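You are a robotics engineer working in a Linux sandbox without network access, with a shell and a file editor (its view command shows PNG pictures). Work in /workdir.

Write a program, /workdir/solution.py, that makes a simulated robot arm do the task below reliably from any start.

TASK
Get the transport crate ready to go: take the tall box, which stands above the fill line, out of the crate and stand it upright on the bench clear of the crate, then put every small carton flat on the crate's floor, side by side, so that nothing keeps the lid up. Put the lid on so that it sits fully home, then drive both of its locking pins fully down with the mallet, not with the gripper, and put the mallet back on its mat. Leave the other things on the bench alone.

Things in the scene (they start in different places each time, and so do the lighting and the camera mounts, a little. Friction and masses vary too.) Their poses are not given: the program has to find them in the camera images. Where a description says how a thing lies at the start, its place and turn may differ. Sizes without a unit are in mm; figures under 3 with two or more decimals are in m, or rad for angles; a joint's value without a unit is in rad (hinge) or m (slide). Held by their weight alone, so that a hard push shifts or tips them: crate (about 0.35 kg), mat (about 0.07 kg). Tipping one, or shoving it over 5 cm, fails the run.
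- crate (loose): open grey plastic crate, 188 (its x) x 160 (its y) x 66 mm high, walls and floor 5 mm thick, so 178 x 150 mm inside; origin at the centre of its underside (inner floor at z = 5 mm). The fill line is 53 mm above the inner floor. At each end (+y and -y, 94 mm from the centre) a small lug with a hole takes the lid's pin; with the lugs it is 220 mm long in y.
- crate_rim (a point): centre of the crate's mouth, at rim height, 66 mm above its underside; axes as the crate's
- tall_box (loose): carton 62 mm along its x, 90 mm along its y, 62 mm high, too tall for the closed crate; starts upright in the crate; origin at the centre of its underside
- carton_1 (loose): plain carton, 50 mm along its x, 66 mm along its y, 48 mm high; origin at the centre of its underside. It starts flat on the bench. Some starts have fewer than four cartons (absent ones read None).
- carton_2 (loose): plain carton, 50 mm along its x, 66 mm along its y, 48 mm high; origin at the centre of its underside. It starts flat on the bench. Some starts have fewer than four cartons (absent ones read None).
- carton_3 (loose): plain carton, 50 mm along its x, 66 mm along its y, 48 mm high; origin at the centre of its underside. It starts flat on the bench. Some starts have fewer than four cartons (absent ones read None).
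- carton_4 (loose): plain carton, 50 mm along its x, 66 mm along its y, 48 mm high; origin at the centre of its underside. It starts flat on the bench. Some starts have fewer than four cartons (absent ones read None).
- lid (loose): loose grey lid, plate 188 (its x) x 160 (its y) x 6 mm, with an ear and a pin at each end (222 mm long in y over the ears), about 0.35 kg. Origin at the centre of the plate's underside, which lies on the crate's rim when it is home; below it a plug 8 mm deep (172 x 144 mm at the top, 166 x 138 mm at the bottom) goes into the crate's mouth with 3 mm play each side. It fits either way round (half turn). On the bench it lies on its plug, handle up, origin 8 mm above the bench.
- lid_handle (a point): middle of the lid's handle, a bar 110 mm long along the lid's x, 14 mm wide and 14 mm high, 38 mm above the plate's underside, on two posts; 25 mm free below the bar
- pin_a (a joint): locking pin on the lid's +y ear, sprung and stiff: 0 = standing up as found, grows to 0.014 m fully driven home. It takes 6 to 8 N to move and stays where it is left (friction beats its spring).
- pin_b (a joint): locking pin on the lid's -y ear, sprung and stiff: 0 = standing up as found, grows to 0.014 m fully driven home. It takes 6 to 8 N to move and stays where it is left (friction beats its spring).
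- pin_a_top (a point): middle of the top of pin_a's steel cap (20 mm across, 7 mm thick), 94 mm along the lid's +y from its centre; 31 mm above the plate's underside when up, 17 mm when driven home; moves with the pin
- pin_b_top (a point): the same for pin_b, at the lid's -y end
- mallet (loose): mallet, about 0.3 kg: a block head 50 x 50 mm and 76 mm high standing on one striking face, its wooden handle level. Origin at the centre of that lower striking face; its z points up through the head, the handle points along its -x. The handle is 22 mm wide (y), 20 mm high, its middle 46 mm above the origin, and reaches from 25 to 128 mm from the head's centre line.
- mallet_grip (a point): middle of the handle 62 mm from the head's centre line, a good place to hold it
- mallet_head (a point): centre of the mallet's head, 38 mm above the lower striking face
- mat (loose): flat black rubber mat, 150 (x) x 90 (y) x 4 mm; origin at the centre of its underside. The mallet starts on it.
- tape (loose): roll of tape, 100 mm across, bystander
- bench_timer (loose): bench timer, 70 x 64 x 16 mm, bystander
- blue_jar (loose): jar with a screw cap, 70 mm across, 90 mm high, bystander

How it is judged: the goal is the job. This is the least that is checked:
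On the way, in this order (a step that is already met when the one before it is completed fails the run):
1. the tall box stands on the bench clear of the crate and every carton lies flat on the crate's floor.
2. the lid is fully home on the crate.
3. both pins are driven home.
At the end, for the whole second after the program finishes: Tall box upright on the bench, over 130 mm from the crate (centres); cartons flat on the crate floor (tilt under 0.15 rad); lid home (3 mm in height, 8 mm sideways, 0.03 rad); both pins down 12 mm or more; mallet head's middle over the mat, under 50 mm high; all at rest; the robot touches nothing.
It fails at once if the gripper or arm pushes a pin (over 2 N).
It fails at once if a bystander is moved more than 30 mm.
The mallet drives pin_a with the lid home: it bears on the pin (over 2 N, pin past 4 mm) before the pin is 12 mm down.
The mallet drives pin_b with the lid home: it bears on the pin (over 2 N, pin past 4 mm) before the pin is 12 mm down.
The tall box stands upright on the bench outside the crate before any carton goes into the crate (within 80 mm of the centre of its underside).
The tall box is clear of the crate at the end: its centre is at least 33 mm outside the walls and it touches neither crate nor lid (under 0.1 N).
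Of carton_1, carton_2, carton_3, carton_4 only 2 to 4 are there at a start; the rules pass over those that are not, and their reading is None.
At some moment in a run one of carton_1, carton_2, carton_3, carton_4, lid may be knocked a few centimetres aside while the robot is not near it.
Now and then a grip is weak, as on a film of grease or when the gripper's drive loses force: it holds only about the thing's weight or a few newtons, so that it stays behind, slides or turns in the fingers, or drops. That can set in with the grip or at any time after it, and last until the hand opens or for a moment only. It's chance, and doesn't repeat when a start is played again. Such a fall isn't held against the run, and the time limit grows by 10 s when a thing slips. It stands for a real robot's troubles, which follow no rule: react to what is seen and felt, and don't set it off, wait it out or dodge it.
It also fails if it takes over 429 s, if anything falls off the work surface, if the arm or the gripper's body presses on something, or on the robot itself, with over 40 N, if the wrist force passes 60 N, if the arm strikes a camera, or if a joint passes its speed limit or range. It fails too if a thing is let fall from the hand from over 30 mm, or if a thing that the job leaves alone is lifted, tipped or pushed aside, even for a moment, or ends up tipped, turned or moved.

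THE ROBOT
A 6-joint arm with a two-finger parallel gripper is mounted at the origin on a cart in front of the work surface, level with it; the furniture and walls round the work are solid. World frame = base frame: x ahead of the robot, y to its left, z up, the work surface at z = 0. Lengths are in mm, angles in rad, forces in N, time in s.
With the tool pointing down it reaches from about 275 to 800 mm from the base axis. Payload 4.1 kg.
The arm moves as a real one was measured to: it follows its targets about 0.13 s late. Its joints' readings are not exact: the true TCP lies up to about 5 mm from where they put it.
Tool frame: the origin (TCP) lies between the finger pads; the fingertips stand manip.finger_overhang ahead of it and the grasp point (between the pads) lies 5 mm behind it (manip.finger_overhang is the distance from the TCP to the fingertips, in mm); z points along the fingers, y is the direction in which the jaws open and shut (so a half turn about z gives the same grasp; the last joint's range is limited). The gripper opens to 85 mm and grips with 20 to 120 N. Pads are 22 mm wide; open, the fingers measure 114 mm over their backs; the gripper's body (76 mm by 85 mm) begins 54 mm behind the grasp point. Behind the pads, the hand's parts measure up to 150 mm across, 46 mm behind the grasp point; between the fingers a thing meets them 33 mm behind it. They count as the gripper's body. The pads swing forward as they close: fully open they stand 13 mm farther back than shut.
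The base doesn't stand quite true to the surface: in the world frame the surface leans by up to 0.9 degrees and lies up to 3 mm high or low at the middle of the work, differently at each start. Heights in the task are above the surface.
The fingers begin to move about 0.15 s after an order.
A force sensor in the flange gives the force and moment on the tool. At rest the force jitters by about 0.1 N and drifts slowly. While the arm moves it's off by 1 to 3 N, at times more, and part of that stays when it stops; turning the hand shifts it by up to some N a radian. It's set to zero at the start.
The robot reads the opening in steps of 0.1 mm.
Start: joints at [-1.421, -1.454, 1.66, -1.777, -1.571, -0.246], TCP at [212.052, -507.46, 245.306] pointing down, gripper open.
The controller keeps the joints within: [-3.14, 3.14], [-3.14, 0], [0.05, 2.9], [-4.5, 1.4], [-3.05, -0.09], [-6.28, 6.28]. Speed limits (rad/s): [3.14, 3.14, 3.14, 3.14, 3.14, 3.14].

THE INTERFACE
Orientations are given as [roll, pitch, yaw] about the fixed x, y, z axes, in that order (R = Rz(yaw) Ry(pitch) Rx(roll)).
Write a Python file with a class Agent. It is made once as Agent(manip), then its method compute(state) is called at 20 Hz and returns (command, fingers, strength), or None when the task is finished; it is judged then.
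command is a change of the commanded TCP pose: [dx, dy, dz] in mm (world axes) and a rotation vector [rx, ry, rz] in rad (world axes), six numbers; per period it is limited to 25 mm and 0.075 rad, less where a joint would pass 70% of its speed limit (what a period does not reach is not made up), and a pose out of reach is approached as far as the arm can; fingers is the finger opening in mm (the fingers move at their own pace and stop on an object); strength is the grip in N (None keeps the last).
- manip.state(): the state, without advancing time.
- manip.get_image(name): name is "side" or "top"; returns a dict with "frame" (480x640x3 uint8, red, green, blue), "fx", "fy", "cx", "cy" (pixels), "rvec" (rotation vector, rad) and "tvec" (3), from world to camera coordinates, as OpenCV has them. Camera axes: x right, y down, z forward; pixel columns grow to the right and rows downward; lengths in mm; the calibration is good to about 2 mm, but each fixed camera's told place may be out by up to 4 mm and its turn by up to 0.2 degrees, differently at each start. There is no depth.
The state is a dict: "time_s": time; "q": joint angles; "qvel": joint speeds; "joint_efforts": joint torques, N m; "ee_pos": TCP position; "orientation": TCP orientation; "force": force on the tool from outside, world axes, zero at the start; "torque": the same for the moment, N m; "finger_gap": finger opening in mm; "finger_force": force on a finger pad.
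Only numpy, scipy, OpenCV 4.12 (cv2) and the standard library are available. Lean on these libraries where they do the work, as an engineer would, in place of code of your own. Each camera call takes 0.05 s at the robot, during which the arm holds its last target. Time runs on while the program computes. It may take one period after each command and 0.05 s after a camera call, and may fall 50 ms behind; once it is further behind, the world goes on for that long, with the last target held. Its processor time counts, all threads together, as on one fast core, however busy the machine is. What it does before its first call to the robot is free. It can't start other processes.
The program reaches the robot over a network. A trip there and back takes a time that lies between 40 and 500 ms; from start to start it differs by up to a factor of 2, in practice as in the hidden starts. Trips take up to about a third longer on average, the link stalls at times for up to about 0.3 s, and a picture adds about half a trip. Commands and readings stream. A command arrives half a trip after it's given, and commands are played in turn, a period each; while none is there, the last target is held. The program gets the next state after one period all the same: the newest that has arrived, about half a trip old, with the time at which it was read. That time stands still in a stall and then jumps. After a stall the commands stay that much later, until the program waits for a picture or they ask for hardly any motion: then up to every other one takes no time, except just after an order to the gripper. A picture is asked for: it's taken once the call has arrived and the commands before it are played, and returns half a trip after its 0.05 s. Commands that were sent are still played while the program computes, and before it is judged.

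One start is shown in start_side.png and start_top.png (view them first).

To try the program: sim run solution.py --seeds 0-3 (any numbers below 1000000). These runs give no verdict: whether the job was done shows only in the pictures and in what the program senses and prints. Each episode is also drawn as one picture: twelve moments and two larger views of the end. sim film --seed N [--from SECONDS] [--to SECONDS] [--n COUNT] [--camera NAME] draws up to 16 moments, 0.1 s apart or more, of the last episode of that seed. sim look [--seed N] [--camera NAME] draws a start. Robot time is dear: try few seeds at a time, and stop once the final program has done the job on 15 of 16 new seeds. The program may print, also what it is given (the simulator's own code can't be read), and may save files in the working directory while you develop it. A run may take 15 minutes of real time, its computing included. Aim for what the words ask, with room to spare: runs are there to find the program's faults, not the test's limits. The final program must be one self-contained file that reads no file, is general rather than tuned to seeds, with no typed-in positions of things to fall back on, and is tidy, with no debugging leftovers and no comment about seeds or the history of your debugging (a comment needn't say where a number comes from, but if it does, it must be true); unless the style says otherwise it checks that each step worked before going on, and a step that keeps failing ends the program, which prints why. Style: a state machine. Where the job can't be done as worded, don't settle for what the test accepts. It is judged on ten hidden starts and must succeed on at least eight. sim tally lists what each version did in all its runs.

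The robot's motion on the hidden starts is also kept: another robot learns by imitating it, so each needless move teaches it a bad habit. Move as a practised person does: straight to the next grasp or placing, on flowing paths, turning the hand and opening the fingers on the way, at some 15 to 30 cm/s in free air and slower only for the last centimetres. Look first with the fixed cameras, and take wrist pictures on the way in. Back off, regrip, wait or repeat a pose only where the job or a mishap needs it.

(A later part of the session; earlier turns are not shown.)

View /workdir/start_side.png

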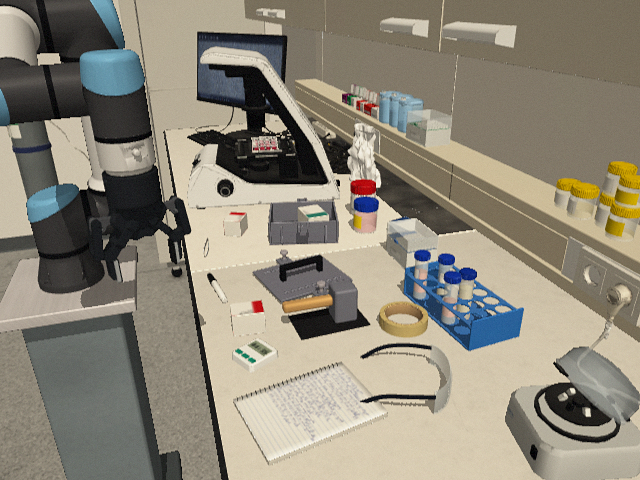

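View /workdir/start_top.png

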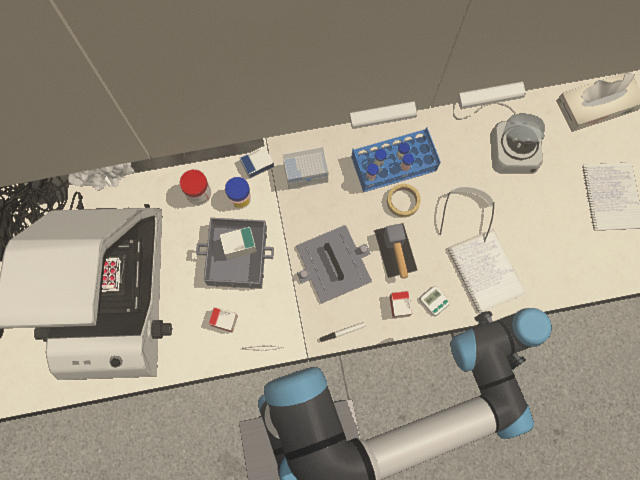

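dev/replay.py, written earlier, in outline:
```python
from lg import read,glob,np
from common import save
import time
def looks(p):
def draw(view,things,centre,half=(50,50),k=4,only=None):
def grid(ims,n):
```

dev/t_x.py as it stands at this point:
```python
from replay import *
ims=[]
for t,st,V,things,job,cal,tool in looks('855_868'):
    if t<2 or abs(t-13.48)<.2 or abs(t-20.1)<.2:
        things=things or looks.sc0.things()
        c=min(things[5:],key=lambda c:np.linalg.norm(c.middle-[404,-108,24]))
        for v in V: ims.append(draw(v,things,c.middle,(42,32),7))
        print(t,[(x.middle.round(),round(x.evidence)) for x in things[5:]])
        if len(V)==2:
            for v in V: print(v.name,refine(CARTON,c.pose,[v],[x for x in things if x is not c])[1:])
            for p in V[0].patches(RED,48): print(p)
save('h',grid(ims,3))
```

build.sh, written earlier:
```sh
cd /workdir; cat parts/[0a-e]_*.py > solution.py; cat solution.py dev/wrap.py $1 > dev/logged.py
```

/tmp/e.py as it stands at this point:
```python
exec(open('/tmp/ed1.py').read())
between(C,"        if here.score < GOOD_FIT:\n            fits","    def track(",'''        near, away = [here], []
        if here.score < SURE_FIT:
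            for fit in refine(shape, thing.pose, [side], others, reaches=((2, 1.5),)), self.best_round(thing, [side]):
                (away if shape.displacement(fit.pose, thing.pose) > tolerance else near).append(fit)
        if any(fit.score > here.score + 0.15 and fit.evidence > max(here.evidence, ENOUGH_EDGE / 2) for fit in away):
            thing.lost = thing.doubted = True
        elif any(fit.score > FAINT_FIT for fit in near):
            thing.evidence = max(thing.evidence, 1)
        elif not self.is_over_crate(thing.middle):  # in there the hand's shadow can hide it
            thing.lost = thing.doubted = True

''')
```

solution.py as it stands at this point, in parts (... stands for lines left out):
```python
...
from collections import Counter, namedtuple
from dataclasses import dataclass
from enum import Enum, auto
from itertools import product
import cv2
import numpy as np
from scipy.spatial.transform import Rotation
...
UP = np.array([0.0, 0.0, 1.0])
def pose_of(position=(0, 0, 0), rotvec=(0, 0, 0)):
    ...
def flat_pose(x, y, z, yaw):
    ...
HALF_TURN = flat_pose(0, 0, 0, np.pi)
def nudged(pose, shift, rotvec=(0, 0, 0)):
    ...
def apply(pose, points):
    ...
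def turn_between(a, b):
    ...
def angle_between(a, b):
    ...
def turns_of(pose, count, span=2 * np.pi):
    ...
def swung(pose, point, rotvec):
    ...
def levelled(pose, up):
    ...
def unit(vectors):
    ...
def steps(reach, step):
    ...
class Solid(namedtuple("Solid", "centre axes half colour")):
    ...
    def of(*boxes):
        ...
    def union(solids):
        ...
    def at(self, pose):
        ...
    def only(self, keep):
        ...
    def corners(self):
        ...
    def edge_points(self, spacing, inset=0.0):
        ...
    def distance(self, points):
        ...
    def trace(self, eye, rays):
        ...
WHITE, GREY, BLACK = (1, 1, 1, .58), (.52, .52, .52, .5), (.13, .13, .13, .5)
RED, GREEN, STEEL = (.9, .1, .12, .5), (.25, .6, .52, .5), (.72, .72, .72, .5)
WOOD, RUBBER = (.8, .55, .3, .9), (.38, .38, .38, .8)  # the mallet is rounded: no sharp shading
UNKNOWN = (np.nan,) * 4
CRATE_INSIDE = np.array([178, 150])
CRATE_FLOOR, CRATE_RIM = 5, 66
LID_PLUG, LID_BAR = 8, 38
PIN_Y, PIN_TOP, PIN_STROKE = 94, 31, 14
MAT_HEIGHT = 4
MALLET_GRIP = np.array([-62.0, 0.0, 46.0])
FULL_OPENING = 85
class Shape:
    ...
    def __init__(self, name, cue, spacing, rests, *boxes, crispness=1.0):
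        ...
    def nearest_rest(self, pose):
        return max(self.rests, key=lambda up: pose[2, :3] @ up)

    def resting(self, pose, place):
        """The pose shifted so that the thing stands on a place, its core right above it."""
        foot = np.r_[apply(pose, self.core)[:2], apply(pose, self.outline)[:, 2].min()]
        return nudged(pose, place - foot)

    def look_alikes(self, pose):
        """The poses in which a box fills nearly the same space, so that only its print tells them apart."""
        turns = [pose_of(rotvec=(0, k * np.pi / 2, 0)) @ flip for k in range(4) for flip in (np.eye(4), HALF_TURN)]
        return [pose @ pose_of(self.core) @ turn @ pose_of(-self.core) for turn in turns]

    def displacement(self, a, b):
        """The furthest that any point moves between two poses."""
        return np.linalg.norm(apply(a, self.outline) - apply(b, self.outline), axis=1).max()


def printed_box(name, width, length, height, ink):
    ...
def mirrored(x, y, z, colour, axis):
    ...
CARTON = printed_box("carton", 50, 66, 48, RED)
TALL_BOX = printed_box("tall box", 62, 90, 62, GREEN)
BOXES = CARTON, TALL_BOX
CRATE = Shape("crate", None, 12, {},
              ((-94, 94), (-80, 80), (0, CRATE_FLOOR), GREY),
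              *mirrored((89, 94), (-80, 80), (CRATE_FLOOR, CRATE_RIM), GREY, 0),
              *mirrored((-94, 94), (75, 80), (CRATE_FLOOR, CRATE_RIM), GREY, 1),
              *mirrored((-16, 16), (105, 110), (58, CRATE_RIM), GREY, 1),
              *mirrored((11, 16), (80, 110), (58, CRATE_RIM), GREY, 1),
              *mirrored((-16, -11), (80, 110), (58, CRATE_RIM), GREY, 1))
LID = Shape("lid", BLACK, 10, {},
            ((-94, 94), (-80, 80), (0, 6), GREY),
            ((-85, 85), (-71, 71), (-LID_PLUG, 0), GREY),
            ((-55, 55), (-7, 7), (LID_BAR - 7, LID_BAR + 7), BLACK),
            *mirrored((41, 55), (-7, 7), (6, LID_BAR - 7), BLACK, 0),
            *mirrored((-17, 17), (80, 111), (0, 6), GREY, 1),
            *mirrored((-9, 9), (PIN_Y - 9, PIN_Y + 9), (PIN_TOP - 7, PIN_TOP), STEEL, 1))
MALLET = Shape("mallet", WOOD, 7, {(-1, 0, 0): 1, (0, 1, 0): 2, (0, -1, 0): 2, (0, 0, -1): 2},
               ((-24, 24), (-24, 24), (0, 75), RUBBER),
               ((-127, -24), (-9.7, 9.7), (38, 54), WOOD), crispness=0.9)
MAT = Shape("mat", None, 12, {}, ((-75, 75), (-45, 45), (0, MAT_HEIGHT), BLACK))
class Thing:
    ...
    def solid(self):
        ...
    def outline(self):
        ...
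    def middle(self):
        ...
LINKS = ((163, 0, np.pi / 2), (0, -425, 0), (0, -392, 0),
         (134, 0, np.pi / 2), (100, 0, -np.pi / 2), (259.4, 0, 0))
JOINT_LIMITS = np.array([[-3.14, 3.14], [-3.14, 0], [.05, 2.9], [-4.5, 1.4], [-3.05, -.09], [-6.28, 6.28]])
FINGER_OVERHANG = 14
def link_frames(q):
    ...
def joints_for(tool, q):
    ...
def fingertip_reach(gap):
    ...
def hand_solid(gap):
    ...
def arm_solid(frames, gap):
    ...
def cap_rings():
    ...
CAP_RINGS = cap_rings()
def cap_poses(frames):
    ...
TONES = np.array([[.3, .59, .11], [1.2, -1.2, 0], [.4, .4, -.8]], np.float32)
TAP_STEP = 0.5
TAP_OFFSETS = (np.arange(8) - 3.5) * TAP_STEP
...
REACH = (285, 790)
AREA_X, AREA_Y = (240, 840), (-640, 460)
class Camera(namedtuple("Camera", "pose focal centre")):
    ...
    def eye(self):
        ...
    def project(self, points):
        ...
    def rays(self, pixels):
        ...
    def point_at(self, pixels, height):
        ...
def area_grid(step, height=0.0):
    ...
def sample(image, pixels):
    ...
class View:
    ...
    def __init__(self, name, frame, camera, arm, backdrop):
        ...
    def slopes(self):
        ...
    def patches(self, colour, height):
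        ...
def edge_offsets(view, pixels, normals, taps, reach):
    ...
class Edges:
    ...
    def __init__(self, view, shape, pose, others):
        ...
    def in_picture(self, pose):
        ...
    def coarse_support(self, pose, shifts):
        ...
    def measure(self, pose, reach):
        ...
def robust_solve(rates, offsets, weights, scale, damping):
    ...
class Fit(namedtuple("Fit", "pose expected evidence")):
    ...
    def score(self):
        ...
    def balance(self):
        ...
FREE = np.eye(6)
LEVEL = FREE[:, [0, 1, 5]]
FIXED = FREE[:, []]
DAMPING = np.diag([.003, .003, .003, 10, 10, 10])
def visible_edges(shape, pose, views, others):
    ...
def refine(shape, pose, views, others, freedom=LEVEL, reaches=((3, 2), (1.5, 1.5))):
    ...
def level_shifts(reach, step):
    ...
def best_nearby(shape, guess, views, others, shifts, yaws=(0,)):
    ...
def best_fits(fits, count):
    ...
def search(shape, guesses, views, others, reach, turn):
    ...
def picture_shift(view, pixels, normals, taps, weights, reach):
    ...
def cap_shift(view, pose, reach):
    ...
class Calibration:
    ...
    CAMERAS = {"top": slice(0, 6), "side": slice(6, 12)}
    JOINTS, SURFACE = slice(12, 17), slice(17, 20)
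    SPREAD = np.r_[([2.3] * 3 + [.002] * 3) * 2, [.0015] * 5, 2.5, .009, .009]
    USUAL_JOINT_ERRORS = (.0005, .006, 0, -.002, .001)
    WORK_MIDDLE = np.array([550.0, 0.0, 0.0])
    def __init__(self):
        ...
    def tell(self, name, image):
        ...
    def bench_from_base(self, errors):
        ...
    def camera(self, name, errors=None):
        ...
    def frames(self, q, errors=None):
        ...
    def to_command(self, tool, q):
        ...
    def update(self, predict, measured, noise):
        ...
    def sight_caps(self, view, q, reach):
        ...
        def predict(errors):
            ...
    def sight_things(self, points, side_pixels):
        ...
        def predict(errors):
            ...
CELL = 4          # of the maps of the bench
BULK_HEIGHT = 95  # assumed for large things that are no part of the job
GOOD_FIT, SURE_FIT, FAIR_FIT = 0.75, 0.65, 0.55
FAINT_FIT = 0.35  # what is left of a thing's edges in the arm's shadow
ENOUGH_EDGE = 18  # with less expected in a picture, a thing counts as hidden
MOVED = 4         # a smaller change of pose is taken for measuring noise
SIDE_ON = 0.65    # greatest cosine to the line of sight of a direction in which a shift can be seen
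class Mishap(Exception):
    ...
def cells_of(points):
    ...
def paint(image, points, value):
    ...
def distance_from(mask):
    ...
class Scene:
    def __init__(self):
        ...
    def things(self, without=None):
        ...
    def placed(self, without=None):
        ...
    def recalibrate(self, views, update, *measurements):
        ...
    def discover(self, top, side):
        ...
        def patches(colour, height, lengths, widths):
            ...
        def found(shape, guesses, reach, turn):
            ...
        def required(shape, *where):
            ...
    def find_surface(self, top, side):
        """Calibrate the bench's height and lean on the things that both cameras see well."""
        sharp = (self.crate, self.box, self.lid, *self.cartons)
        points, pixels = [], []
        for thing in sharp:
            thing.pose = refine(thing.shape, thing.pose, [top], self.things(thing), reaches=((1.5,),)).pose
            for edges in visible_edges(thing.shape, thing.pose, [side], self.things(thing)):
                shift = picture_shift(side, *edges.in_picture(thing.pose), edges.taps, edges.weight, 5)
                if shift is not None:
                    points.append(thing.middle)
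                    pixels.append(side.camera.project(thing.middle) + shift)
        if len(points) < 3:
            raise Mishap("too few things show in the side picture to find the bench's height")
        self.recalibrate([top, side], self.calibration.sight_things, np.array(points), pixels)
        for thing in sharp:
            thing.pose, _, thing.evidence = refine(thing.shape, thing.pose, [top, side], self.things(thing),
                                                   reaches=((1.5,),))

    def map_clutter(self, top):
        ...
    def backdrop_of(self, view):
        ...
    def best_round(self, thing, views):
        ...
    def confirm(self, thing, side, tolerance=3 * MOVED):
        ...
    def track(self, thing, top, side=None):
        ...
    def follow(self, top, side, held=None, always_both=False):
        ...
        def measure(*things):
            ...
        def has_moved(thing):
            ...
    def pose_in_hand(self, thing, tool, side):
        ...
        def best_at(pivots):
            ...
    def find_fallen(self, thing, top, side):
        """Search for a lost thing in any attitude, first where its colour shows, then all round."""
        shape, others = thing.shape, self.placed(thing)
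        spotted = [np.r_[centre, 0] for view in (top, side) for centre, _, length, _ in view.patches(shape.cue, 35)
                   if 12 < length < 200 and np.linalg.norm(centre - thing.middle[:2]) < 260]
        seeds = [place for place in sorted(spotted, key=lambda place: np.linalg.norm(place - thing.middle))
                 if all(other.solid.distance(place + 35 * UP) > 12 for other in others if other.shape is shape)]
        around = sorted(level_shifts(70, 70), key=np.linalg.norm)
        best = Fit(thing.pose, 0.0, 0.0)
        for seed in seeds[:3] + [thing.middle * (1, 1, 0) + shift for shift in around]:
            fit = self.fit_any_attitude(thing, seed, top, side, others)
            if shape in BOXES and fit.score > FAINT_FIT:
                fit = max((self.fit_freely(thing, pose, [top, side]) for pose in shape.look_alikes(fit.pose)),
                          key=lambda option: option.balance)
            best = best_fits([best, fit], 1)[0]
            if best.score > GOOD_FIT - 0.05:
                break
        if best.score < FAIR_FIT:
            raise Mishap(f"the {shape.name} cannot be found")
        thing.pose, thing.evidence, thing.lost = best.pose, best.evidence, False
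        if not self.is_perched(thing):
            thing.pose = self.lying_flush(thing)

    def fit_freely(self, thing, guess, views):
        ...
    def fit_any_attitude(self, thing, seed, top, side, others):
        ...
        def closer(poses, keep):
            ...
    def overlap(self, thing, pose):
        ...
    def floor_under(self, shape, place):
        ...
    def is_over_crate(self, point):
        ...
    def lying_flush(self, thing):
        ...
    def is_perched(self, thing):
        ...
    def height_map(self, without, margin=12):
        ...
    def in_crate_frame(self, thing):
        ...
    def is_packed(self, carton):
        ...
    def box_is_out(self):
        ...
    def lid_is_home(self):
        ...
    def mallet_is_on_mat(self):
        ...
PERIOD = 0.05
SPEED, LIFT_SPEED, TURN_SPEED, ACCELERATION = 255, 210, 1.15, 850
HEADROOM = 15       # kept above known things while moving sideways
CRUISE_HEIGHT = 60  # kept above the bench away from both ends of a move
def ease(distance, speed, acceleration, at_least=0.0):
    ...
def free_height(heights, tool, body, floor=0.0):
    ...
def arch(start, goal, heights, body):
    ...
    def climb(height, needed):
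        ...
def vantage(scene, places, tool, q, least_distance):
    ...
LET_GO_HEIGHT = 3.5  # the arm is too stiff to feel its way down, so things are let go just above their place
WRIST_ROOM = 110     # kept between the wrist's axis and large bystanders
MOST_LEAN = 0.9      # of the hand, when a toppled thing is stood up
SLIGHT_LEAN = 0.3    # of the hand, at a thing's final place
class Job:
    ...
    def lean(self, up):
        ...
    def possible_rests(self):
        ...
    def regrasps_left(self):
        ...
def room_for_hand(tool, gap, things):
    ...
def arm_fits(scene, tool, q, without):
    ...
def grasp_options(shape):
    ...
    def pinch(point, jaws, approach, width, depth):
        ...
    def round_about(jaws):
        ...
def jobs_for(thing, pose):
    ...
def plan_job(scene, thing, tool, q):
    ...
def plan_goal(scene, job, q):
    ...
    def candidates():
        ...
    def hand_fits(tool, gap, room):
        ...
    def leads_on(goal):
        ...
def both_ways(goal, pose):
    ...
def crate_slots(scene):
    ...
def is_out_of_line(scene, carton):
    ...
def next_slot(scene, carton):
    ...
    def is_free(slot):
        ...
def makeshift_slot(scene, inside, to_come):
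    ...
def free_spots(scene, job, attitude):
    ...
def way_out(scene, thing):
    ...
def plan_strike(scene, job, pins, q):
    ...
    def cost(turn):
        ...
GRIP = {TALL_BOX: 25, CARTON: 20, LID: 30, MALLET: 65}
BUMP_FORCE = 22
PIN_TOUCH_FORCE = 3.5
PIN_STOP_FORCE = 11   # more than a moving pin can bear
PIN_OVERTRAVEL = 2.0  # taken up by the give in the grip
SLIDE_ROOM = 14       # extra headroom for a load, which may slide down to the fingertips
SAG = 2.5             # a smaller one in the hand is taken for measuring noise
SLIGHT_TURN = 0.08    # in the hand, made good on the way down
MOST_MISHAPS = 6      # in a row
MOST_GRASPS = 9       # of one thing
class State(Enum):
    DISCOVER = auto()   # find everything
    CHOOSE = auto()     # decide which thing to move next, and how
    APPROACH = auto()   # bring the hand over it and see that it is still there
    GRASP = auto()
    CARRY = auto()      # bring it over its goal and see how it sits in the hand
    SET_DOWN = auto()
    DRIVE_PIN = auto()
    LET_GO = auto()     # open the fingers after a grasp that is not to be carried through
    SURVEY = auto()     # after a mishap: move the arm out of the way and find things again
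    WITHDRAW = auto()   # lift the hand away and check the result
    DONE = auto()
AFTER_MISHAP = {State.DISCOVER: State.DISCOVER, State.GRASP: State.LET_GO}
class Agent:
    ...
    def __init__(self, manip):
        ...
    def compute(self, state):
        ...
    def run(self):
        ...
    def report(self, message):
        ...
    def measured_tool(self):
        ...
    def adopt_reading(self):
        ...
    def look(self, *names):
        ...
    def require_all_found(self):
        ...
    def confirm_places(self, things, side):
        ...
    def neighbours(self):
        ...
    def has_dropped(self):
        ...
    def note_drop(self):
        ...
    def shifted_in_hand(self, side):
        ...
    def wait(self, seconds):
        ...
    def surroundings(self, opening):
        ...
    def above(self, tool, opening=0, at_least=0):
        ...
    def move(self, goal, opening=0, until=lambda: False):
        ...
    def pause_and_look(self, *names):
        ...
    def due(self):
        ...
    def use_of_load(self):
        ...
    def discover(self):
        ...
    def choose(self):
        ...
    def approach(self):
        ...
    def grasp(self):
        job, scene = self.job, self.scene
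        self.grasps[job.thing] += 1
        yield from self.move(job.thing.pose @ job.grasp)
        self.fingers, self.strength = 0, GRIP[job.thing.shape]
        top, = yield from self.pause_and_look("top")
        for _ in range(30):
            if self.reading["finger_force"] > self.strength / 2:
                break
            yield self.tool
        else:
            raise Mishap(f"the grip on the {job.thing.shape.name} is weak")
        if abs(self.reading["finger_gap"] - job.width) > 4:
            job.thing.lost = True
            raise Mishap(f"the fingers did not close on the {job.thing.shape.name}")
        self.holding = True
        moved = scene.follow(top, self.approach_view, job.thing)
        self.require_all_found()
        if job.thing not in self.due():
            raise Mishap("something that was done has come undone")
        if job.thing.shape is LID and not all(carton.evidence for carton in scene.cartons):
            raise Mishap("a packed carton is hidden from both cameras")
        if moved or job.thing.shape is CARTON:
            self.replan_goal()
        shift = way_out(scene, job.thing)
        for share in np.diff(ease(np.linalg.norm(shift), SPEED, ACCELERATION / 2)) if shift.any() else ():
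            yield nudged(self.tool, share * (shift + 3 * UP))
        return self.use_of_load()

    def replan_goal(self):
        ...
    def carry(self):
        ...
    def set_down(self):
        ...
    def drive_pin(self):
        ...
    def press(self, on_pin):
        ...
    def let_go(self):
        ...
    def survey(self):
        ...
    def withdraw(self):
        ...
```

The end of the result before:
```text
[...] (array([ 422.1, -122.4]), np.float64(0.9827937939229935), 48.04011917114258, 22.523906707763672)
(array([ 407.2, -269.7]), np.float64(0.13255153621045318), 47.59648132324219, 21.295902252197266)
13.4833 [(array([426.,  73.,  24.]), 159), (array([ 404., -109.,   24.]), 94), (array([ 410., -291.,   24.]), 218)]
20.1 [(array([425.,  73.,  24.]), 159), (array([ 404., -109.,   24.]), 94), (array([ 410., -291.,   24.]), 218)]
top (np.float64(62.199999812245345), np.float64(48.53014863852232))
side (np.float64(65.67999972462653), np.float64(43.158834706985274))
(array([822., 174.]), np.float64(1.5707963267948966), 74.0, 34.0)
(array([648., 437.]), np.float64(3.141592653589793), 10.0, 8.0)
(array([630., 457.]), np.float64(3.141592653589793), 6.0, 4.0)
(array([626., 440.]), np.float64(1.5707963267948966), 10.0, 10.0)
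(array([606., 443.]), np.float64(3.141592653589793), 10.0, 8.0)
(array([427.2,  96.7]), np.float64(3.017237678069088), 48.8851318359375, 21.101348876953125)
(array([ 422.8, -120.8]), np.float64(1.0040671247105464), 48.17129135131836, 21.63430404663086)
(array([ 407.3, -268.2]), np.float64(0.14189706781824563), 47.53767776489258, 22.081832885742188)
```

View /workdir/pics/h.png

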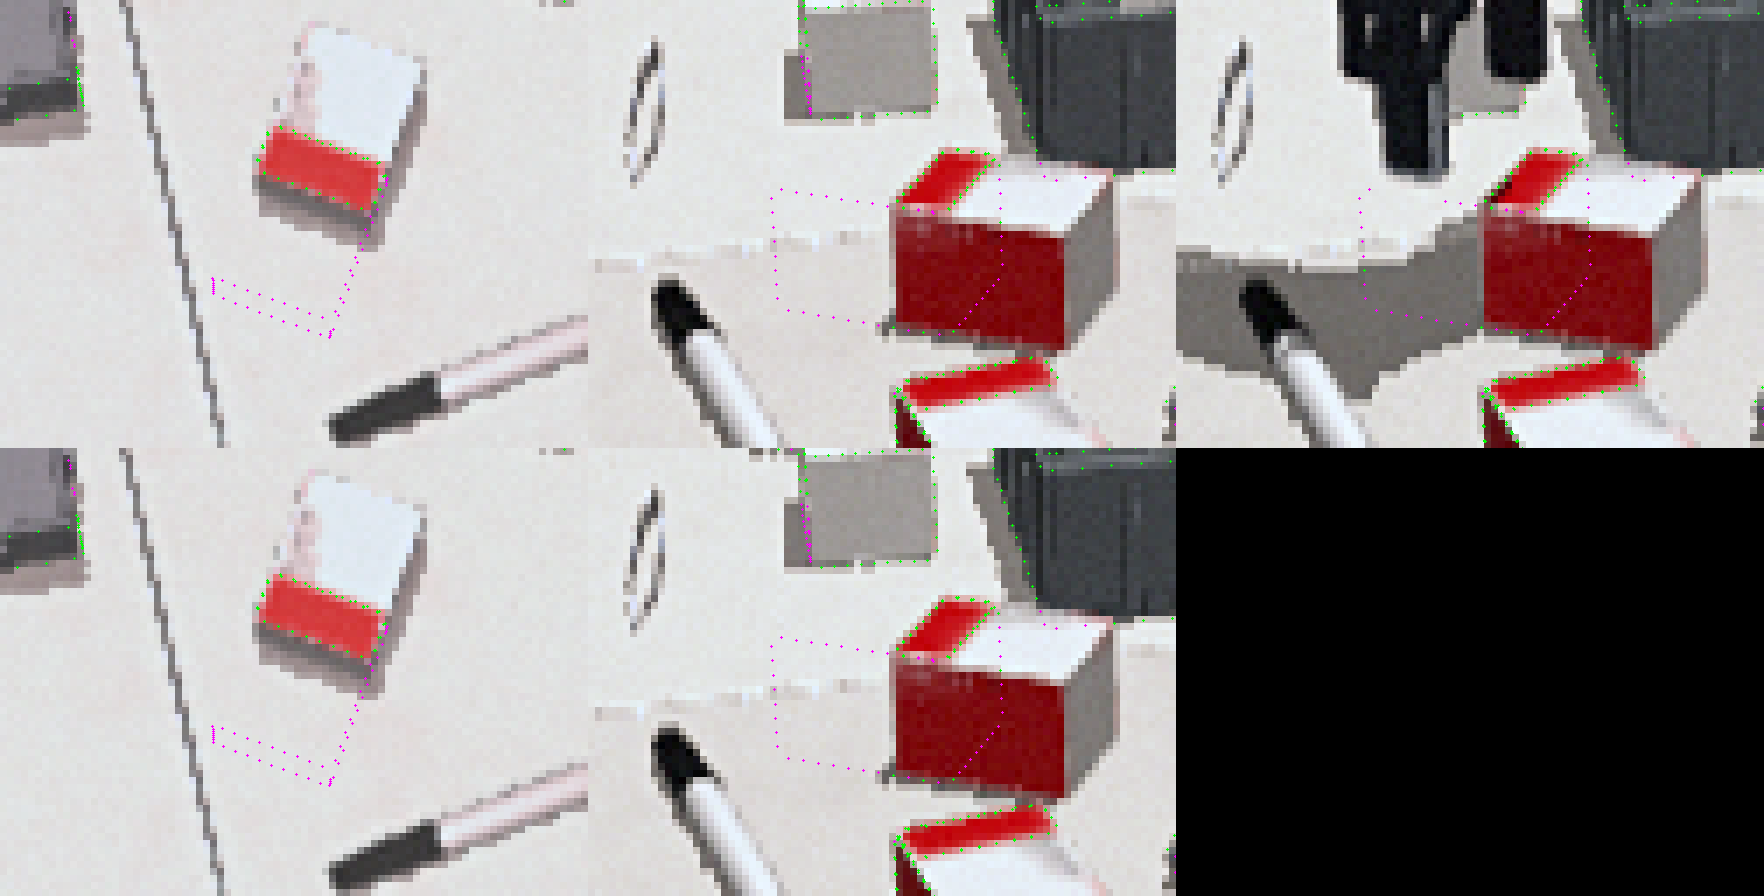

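```bash
cd /workdir; cat dev/t_plan.py; cat > /tmp/e.py <<'E'
exec(open('/tmp/ed1.py').read())
sub(A,'''    def look_alikes(self, pose):
        """The poses in which a box fills nearly the same space, so that only its print tells them apart."""
        turns = [pose_of(rotvec=(0, k * np.pi / 2, 0)) @ flip for k in range(4) for flip in (np.eye(4), HALF_TURN)]
        return [pose @ pose_of(self.core) @ turn @ pose_of(-self.core) for turn in turns]
''','''    def twin(self, pose):
        """The other pose in which a printed box has its band at the same place."""
        return pose @ swung(np.eye(4), self.solid.centre[1], np.pi * UP)

    def look_alikes(self, pose):
        """The poses in which a printed box fills nearly the same space."""
        return [pose @ swung(np.eye(4), self.core, (0, roll, 0)) @ flip
                for roll in np.arange(4) * np.pi / 2 for flip in (np.eye(4), HALF_TURN)]
''')
sub(C,'''        for thing in sharp:
            thing.pose, _, thing.evidence = refine(thing.shape, thing.pose, [top, side], self.things(thing),
                                                   reaches=((1.5,),))
''','''        for thing in sharp:
            guesses = [thing.pose] + [thing.shape.twin(thing.pose)] * (thing.shape in BOXES)
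            fits = [refine(thing.shape, pose, [top, side], self.things(thing), reaches=((1.5, 1.5),)) for pose in guesses]
            thing.pose, _, thing.evidence = max(fits, key=lambda fit: fit.balance)
''')
sub(C,'''                fit = max((self.fit_freely(thing, pose, [top, side]) for pose in shape.look_alikes(fit.pose)),
                          key=lambda option: option.balance)
''','''                guesses = shape.look_alikes(fit.pose) + [shape.twin(fit.pose)]
                fit = max((self.fit_freely(thing, pose, [top, side]) for pose in guesses), key=lambda f: f.balance)
''')
between(E,"        for _ in range(30):\n            if self.reading","        self.holding = True\n        moved",'''        for _ in range(30):
            if self.reading["finger_force"] > self.strength / 2 or self.reading["finger_gap"] < job.width - 4:
                break
            yield self.tool
        if abs(self.reading["finger_gap"] - job.width) > 4:
            job.thing.misplaced()
            raise Mishap(f"the fingers did not close on the {job.thing.shape.name}")
        if self.reading["finger_force"] <= self.strength / 2:
            raise Mishap(f"the grip on the {job.thing.shape.name} is weak")
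'''.replace("job.thing.misplaced()","job.thing.lost = True"))
E
python /tmp/e.py; sh build.sh; cd dev; export OMP_NUM_THREADS=1 OPENBLAS_NUM_THREADS=1; cat > t_twin.py <<'E'
from replay import *
import pickle,common
from multiprocessing import Pool
exec(open('t_plan.py').read().split('for s')[0].split('for i')[0]) if 0 else None
E
cat common.py
```

```text
import sys,time
from common import load,save,pickle
exec(open('../solution.py').read())
np.set_printoptions(linewidth=200,suppress=True,precision=2)
class M:
    def __init__(s,i): s.d,_,s.s=load(i)
    def get_image(s,n): return s.d[n]
    def state(s): return s.s
ims=[]
for i in range(20):
    m=M(i); a=Agent(m); t=time.process_time(); a.compute(m.s); t=time.process_time()-t; sc=a.scene
    print(i,round(t,2),len(sc.cartons),[(round(float(r[1]),1),float(r[0].opening)) for r in [plan_job(sc,x,a.tool,a.q) for x in (sc.box,*sc.cartons,sc.lid,sc.mallet)]],[round(float(np.linalg.norm(way_out(sc,c)))) for c in sc.cartons],a.job.goal[:2,3])
    v=View('top',m.d['top']['frame'],sc.calibration.camera('top'),None,None)
    im=np.clip(sample(v.rgb,v.camera.project(area_grid(CELL)))*220,0,255).astype(np.uint8)
    im[sc.from_clutter==0,2]=255; im[sc.from_bulk==0,1]=255
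    paint(im,apply(a.job.goal,TALL_BOX.outline),(0,200,0))
    ims.append(cv2.resize(im[::-1,::-1],None,fx=1.7,fy=1.7))
save('o2',np.vstack([np.hstack(ims[j*4:j*4+4]) for j in range(5)]))
import pickle, numpy as np, cv2
def load(i):
    return pickle.load(open(f'/workdir/data/s{i}.pkl','rb'))
def proj(c, P):
    R=cv2.Rodrigues(np.array(c['rvec']))[0]
    X=np.asarray(P,float)@R.T+c['tvec']
    return np.stack([c['fx']*X[...,0]/X[...,2]+c['cx'], c['fy']*X[...,1]/X[...,2]+c['cy']],-1)
def ortho(c,z=0,x=(230,830),y=(-450,450),res=1.0):
    xs=np.arange(x[1],x[0],-res); ys=np.arange(y[1],y[0],-res)
    X,Y=np.meshgrid(xs,ys,indexing='ij')
    uv=proj(c,np.stack([X,Y,np.full_like(X,z)],-1)).astype(np.float32)
    return cv2.remap(c['frame'],uv[...,0],uv[...,1],cv2.INTER_CUBIC)
def save(n,im): cv2.imwrite(f'/workdir/pics/{n}.png',im[...,::-1])
```

```bash
cd /workdir; cat dev/capture.py; ls data | head -30
```

```text
import pickle, time, os, glob
import numpy as np
class Agent:
    def __init__(self, manip):
        self.m = manip
    def compute(self, s):
        d = {n: self.m.get_image(n) for n in ("top", "side")}
        d2 = None



        pickle.dump((d,d2,s), open("/workdir/data/cap_%d.pkl" % (time.time()*1000), "wb"))
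        return None
probe_1799218656487.pkl
probe_1799218657957.pkl
probe_1799218659572.pkl
s0.pkl
s1.pkl
s10.pkl
s11.pkl
s12.pkl
s13.pkl
s14.pkl
s15.pkl
s16.pkl
s17.pkl
s18.pkl
s19.pkl
s2.pkl
s3.pkl
s4.pkl
s5.pkl
s6.pkl
s7.pkl
s8.pkl
s9.pkl
```

```bash
cd /workdir; time sim run dev/capture.py --seeds 100-129 | tail -3; i=20; for f in data/cap_*; do mv $f data/s$i.pkl; i=$((i+1)); done; cd dev; export OMP_NUM_THREADS=1 OPENBLAS_NUM_THREADS=1; cat > t_disc.py <<'E'
from replay import *
from common import load
from multiprocessing import Pool
class M:
    def __init__(s,i): s.d,_,s.s=load(i)
    def get_image(s,n): return s.d[n]
    def state(s): return s.s
def one(i):
    m=M(i); a=Agent(m); a.reading=m.s; a.adopt_reading(); V=a.look('top','side'); sc=a.scene
    try: sc.discover(*V)
    except Mishap as e: return '%d FAIL %s'%(i,e),[]
    out='%d '%i; ims=[]
    for th in sc.things():
        f=refine(th.shape,th.pose,V,sc.things(th),FIXED,((1.5,),)); out+=' %s %.2f'%(th.shape.name[:3],f.score)
        if th.shape in BOXES:
            g=refine(th.shape,th.shape.twin(th.pose),V,sc.things(th),reaches=((1.5,1.5),)); out+='(%+.0f)'%(f.balance-g.balance)
    plans=[plan_job(sc,x,a.tool,a.q) for x in (sc.box,*sc.cartons,sc.lid,sc.mallet)]
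    out+=' | '+' '.join('%.1f'%p[1] for p in plans)+' goal %s'%(plans[0][0].goal[:2,3].round() if plans[0][0] else None)
    v=V[0]; im=np.clip(sample(v.rgb,v.camera.project(area_grid(CELL/2,45)))*220,0,255).astype(np.uint8)
    for th in sc.things()+([Thing(TALL_BOX,plans[0][0].goal)] if plans[0][0] else []):
        c=th.solid.corners()[0]; c=v.camera.point_at(v.camera.project(c[c[:,2]>c[:,2].mean()]),45)
        h=cv2.convexHull(np.rint(((c[:,:2]-(AREA_X[0],AREA_Y[0]))/2)[:,::-1]).astype(np.int32)); cv2.polylines(im,[h],True,(0,0,255) if th in sc.things() else (255,0,255),1)
    im=np.ascontiguousarray(im[::-1,::-1][10:290,40:500]); cv2.putText(im,str(i),(3,20),0,.7,(0,160,0),2)
    return out,im
if __name__=='__main__':
    a,b=int(sys.argv[1]),int(sys.argv[2]); R=Pool(4).map(one,range(a,b))
    for o,_ in R: print(o)
    I=[im for _,im in R if len(im)]
    for k in range(0,len(I),20): save('d%d'%(k//20),grid(I[k:k+20],4))
E
sed -i '1a import sys' t_disc.py; python t_disc.py 0 50
```

```text
seed 129: ran (2.67 s)
  peaks (forces smoothed over 0.04 s; joint_speed as a share of its limit): {'wrist_N': 0.02, 'joint_speed': 0.0}
30 run
0  cra 0.85 tal 0.92(+135) lid 0.83 mat 0.90 mal 0.88 car 0.90(+136) car 0.90(+150) car 0.90(+104) | 2.0 2.0 2.0 2.0 2.0 2.0 goal [504. -16.]
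1  cra 0.84 tal 0.93(+128) lid 0.87 mat 0.96 mal 1.02 car 0.87(+123) car 0.93(+190) | 2.0 2.0 2.0 2.0 2.0 goal [ 664. -184.]
2  cra 0.91 tal 0.95(+170) lid 0.85 mat 0.96 mal 1.00 car 0.94(+86) car 0.93(+141) | 2.0 2.0 2.0 2.0 2.0 goal [680. -80.]
3  cra 0.83 tal 0.93(+160) lid 0.85 mat 0.94 mal 0.99 car 0.94(+131) car 0.93(+176) car 0.90(+140) car 0.91(+162) | 2.0 1.4 2.0 2.0 2.0 2.0 2.0 goal [392.  40.]
4  cra 0.93 tal 0.96(+137) lid 0.75 mat 0.88 mal 0.86 car 0.92(+184) car 0.90(+127) car 0.94(+162) | 2.0 2.0 2.0 2.0 2.0 2.0 goal [704. -72.]
5  cra 0.91 tal 0.96(+163) lid 0.90 mat 0.86 mal 0.93 car 0.91(+90) car 0.90(+87) car 0.91(+112) car 0.92(+157) | 2.0 2.0 2.0 2.0 2.0 2.0 2.0 goal [664. -64.]
6  cra 0.87 tal 0.88(+127) lid 0.92 mat 0.95 mal 0.96 car 0.82(+36) car 0.92(+74) car 0.89(+118) car 0.89(+123) | 2.0 2.0 2.0 2.0 2.0 2.0 2.0 goal [400.  -8.]
7  cra 0.90 tal 0.95(+167) lid 0.85 mat 0.93 mal 0.88 car 0.92(+157) car 0.93(+166) | 1.5 2.0 2.0 2.0 2.0 goal [656. -16.]
8  cra 0.83 tal 0.95(+177) lid 0.74 mat 0.97 mal 0.92 car 0.91(+143) car 0.90(+69) car 0.91(+152) car 0.93(+142) | 2.0 2.0 2.0 2.0 2.0 2.0 2.0 goal [688.   8.]
9  cra 0.94 tal 0.95(+155) lid 0.85 mat 0.95 mal 0.96 car 0.90(+158) car 0.95(+129) | 2.0 2.0 2.0 2.0 2.0 goal [ 408. -168.]
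10  cra 0.88 tal 0.92(+132) lid 0.82 mat 0.91 mal 0.98 car 0.89(+146) car 0.90(+154) car 0.92(+187) car 0.86(+126) | 2.0 2.0 2.0 2.0 2.0 2.0 2.0 goal [640. -16.]
11  cra 0.88 tal 0.92(+162) lid 0.80 mat 0.94 mal 0.97 car 0.89(+156) car 0.88(+187) | 2.0 2.0 2.0 2.0 2.0 goal [ 384. -120.]
12  cra 0.87 tal 0.94(+118) lid 0.90 mat 0.86 mal 0.98 car 0.94(+159) car 0.91(+143) car 0.96(+170) | 2.0 2.0 2.0 2.0 2.0 2.0 goal [ 408. -192.]
13  cra 0.85 tal 0.95(+195) lid 0.93 mat 0.95 mal 0.97 car 0.86(+85) car 0.91(+146) car 0.92(+125) car 0.94(+165) | 2.0 2.0 2.0 2.0 2.0 2.0 2.0 goal [344. 240.]
14  cra 0.76 tal 0.94(+122) lid 0.89 mat 0.96 mal 1.02 car 0.90(+61) car 0.95(+123) | 2.0 1.5 2.0 2.0 2.0 goal [400. -56.]
15  cra 0.88 tal 0.91(+166) lid 0.81 mat 0.83 mal 0.79 car 0.93(+173) car 0.96(+188) | 1.0 2.0 2.0 2.0 2.0 goal [680.   8.]
16  cra 0.90 tal 0.93(+161) lid 0.84 mat 0.92 mal 0.91 car 0.94(+79) car 0.96(+131) car 0.94(+140) | 1.8 2.0 2.0 2.0 2.0 2.0 goal [ 408. -256.]
17  cra 0.90 tal 0.88(+126) lid 0.83 mat 0.87 mal 0.90 car 0.81(+35) car 0.88(+96) car 0.86(+131) | 2.0 1.4 2.0 2.0 2.0 2.0 goal [440. 200.]
18  cra 0.87 tal 0.95(+149) lid 0.89 mat 0.96 mal 1.01 car 0.95(+171) car 0.91(+172) car 0.92(+168) car 0.95(+175) | 2.0 2.0 2.0 2.0 2.0 2.0 2.0 goal [696. -56.]
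19  cra 0.85 tal 0.93(+142) lid 0.87 mat 0.96 mal 0.98 car 0.95(+166) car 0.95(+165) car 0.96(+119) | 2.0 2.0 2.0 2.0 2.0 2.0 goal [688. -48.]
20  cra 0.94 tal 0.95(+183) lid 0.88 mat 0.91 mal 0.92 car 0.87(+102) car 0.91(+160) car 0.94(+131) car 0.95(+122) | 2.0 2.0 2.0 2.0 2.0 2.0 2.0 goal [696. -48.]
21  cra 0.93 tal 0.92(+146) lid 0.95 mat 0.91 mal 0.98 car 0.94(+87) car 0.95(+188) | 2.0 2.0 2.0 2.0 2.0 goal [ 624. -344.]
22  cra 0.74 tal 0.95(+141) lid 0.76 mat 0.95 mal 0.89 car 0.84(+121) car 0.91(+148) car 0.84(+110) | 2.0 2.0 2.0 2.0 2.0 2.0 goal [392. 208.]
23 FAIL the lid is not in the picture
24  cra 0.82 tal 0.84(+156) lid 0.78 mat 0.93 mal 0.97 car 0.90(+149) car 0.87(+142) | 2.0 2.0 2.0 2.0 2.0 goal [704. -64.]
25  cra 0.82 tal 0.95(+170) lid 0.88 mat 0.85 mal 0.77 car 0.89(+143) car 0.93(+137) | 2.0 2.0 2.0 2.0 2.0 goal [440. 184.]
26  cra 0.85 tal 0.93(+164) lid 0.84 mat 0.90 mal 0.92 car 0.93(+129) car 0.91(+163) | 2.0 2.0 2.0 2.0 2.0 goal [440. -64.]
27  cra 0.90 tal 0.93(+158) lid 0.86 mat 0.92 mal 0.98 car 0.92(+95) car 0.93(+168) | 2.0 2.0 2.0 2.0 2.0 goal [416.  -8.]
28  cra 0.83 tal 0.92(+135) lid 0.76 mat 0.96 mal 0.98 car 0.89(+104) car 0.92(+178) | 2.0 2.0 2.0 2.0 2.0 goal [696. -32.]
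29  cra 0.86 tal 0.94(+158) lid 0.83 mat 0.94 mal 0.91 car 0.87(+140) car 0.92(+152) car 0.90(+143) car 0.91(+140) | 2.0 2.0 2.0 2.0 2.0 2.0 2.0 goal [440.  56.]
30  cra 0.91 tal 0.94(+159) lid 0.90 mat 0.87 mal 0.91 car 0.96(+121) car 0.96(+199) | 2.0 2.0 2.0 2.0 2.0 goal [464. -16.]
31  cra 0.84 tal 0.92(+151) lid 0.79 mat 0.94 mal 0.99 car 0.86(+122) car 0.88(+145) | 2.0 1.5 2.0 2.0 2.0 goal [416. 208.]
32  cra 0.91 tal 0.95(+156) lid 0.91 mat 0.96 mal 1.01 car 0.81(+101) car 0.82(+82) | 2.0 2.0 2.0 2.0 2.0 goal [632. -32.]
33  cra 0.93 tal 0.93(+155) lid 0.93 mat 0.92 mal 0.92 car 0.87(+71) car 0.97(+91) | 2.0 2.0 2.0 2.0 2.0 goal [ 408. -112.]
34 FAIL the mat is not in the picture
35 FAIL the lid is not in the picture
36  cra 0.82 tal 0.90(+143) lid 0.79 mat 0.89 mal 0.96 car 0.84(+143) car 0.82(+148) | 2.0 2.0 2.0 2.0 2.0 goal [704. -64.]
37  cra 0.86 tal 0.94(+161) lid 0.90 mat 0.92 mal 0.93 car 0.80(+91) car 0.94(+139) car 0.90(+130) car 0.89(+134) | 2.0 2.0 2.0 2.0 2.0 2.0 2.0 goal [720. -40.]
38  cra 0.91 tal 0.90(+147) lid 0.81 mat 0.83 mal 0.80 car 0.96(+159) car 0.91(+131) | 2.0 2.0 2.0 2.0 2.0 goal [656.  -8.]
39  cra 0.85 tal 0.94(+134) lid 0.92 mat 0.91 mal 0.88 car 0.94(+111) car 0.91(+136) car 0.94(+83) car 0.95(+181) | 2.0 2.0 2.0 2.0 2.0 2.0 2.0 goal [648.  -8.]
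40  cra 0.75 tal 0.94(+182) lid 0.88 mat 0.95 mal 0.98 car 0.85(+103) car 0.92(+163) car 0.86(+73) | 2.0 2.0 2.0 2.0 2.0 2.0 goal [392. 168.]
41  cra 0.84 tal 0.89(+155) lid 0.89 mat 0.91 mal 0.91 car 0.94(+183) car 0.86(+120) | 2.0 2.0 2.0 2.0 2.0 goal [408.  16.]
42  cra 0.89 tal 0.95(+110) lid 0.88 mat 0.81 mal 0.93 car 0.93(+166) car 0.95(+111) car 0.96(+173) | 2.0 2.0 2.0 2.0 2.0 2.0 goal [400.  48.]
43  cra 0.78 tal 0.94(+164) lid 0.74 mat 0.95 mal 1.01 car 0.93(+90) car 0.88(+132) car 0.91(+128) | 2.0 2.0 2.0 2.0 2.0 2.0 goal [400. -80.]
44  cra 0.90 tal 0.92(+176) lid 0.82 mat 0.87 mal 0.89 car 0.96(+101) car 0.95(+119) car 0.94(+176) car 0.93(+109) | 1.0 2.0 2.0 2.0 2.0 2.0 2.0 goal [640. -96.]
45  cra 0.87 tal 0.96(+155) lid 0.83 mat 0.92 mal 0.85 car 0.96(+100) car 0.93(+163) car 0.89(+121) car 0.94(+125) | 1.7 2.0 2.0 2.0 2.0 2.0 2.0 goal [400. 208.]
46 FAIL the mat is not in the picture
47  cra 0.90 tal 0.93(+172) lid 0.88 mat 0.94 mal 1.01 car 0.94(+76) car 0.96(+184) car 0.94(+118) | 2.0 2.0 2.0 2.0 2.0 2.0 goal [704. -32.]
48  cra 0.88 tal 0.93(+143) lid 0.88 mat 0.86 mal 0.88 car 0.89(+108) car 0.92(+164) | 2.0 2.0 2.0 2.0 2.0 goal [ 680. -176.]
49  cra 0.90 tal 0.95(+155) lid 0.79 mat 0.94 mal 0.94 car 0.87(+32) car 0.89(+159) | 2.0 -3.0 2.0 2.0 2.0 goal [ 408. -120.]

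real	1m21.335s
user	0m0.042s
sys	0m0.025s
```

```bash
cd /workdir/dev; export OMP_NUM_THREADS=1 OPENBLAS_NUM_THREADS=1; cat > t_x.py <<'E'
from t_disc import *
import replay
ims=[]
for i in (23,35,34,46):
    m=M(i); a=Agent(m); a.reading=m.s; a.adopt_reading(); V=a.look('top','side'); sc=a.scene
    S=replay.search
    def s2(*a,**k):
        f=S(*a,**k); print('   ',a[0].name,len(a[1]),round(f.score,2),round(f.expected),f.pose[:3,3]); return f
    replay.search=s2
    try: sc.discover(*V)
    except Mishap as e: print(i,e)
    replay.search=S
    print([ (c.round(),round(l),round(w)) for c,y,l,w in V[0].patches(BLACK,42) if l>40],[ (c.round(),round(l),round(w)) for c,y,l,w in V[0].patches(WOOD,52) if l>20])
    ims.append(cv2.resize(m.d['top']['frame'][110:400,140:560],None,fx=2.2,fy=2.2,interpolation=cv2.INTER_CUBIC))
save('h',grid(ims,2))
E
python t_x.py
```

View /workdir/pics/h.png

```text
    crate 6 0.85 120 [548.3 151.2   0. ]
    tall box 4 0.83 104 [563.2 150.7   5. ]
23 the lid is not in the picture
[(array([ 783., -314.]), 113, 15), (array([726., 295.]), 48, 14), (array([630., 312.]), 68, 16), (array([ 557., -407.]), 49, 28), (array([543., 327.]), 50, 18), (array([531., 157.]), 83, 12), (array([555., 156.]), 182, 154), (array([556., 359.]), 150, 42), (array([463., 200.]), 44, 11), (array([451., 151.]), 45, 11), (array([440., 337.]), 58, 40), (array([266., -33.]), 984, 22)] [(array([ 675., -422.]), 96, 94), (array([ 455., -453.]), 102, 24)]
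    crate 6 0.94 120 [ 603.7 -176.5    0. ]
    tall box 4 0.95 67 [ 614.8 -181.7    5. ]
    lid 2 0.24 36 [252.3 -53.9   8. ]
35 the lid is not in the picture
[(array([823., 169.]), 72, 32), (array([ 818., -390.]), 42, 34), (array([ 810., -465.]), 58, 40), (array([ 793., -142.]), 82, 28), (array([771., 312.]), 62, 48), (array([ 785., -328.]), 112, 39), (array([691., 300.]), 49, 14), (array([639., 309.]), 50, 15), (array([614., 163.]), 53, 17), (array([586., 319.]), 48, 19), (array([ 612., -179.]), 183, 155), (array([ 510., -190.]), 158, 15), (array([550., 361.]), 155, 44), (array([ 517., -405.]), 144, 40), (array([ 517., -359.]), 148, 48), (array([433., 336.]), 60, 46), (array([276., 412.]), 94, 10), (array([ 274., -129.]), 904, 41), (array([246., -43.]), 112, 14), (array([ 259., -622.]), 46, 15)] [(array([768.,  67.]), 45, 19), (array([ 701., -441.]), 75, 26), (array([ 494., -375.]), 107, 26)]
    crate 6 0.93 121 [ 590.7 -183.2    0. ]
    tall box 4 0.92 69 [ 576.1 -187.1    5. ]
    lid 2 0.86 89 [513.1  65.7   8. ]
34 the mat is not in the picture
[(array([822., 172.]), 74, 34), (array([ 810., -467.]), 59, 37), (array([ 792., -160.]), 122, 26), (array([771., 292.]), 44, 18), (array([ 784., -314.]), 111, 15), (array([568., 323.]), 52, 19), (array([ 598., -186.]), 183, 154), (array([ 525., -416.]), 60, 30), (array([ 495., -178.]), 131, 15), (array([630., 395.]), 302, 140), (array([511.,  64.]), 117, 25), (array([433., 335.]), 48, 44), (array([ 477., -366.]), 147, 41), (array([ 291., -557.]), 49, 37), (array([274., 201.]), 516, 10), (array([ 270., -293.]), 468, 18), (array([251., -23.]), 73, 9), (array([ 265., -628.]), 56, 21)] [(array([ 774., -450.]), 25, 17), (array([744.,  31.]), 45, 18), (array([ 699., -440.]), 72, 27), (array([ 441., -384.]), 105, 9)]
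    crate 6 0.87 96 [605.1  91.2   0. ]
    tall box 4 0.88 115 [640.1 111.6   5. ]
    lid 3 0.95 91 [ 590.8 -183.     8. ]
46 the mat is not in the picture
[(array([821., 172.]), 74, 36), (array([ 810., -465.]), 58, 36), (array([ 790., -160.]), 122, 30), (array([ 749., -461.]), 57, 16), (array([ 784., -325.]), 115, 36), (array([703.,  57.]), 40, 24), (array([723., 297.]), 137, 22), (array([606., 106.]), 96, 19), (array([636., 161.]), 110, 52), (array([ 589., -183.]), 117, 25), (array([ 550., -454.]), 90, 38), (array([513.,  68.]), 158, 18), (array([629., 395.]), 307, 140), (array([ 526., -423.]), 147, 87), (array([434., 336.]), 50, 46), (array([274., 201.]), 516, 10), (array([ 273., -322.]), 526, 39), (array([244., -62.]), 90, 10), (array([ 260., -629.]), 42, 24)] [(array([749.,  56.]), 42, 16), (array([ 630., -411.]), 194, 99)]
```

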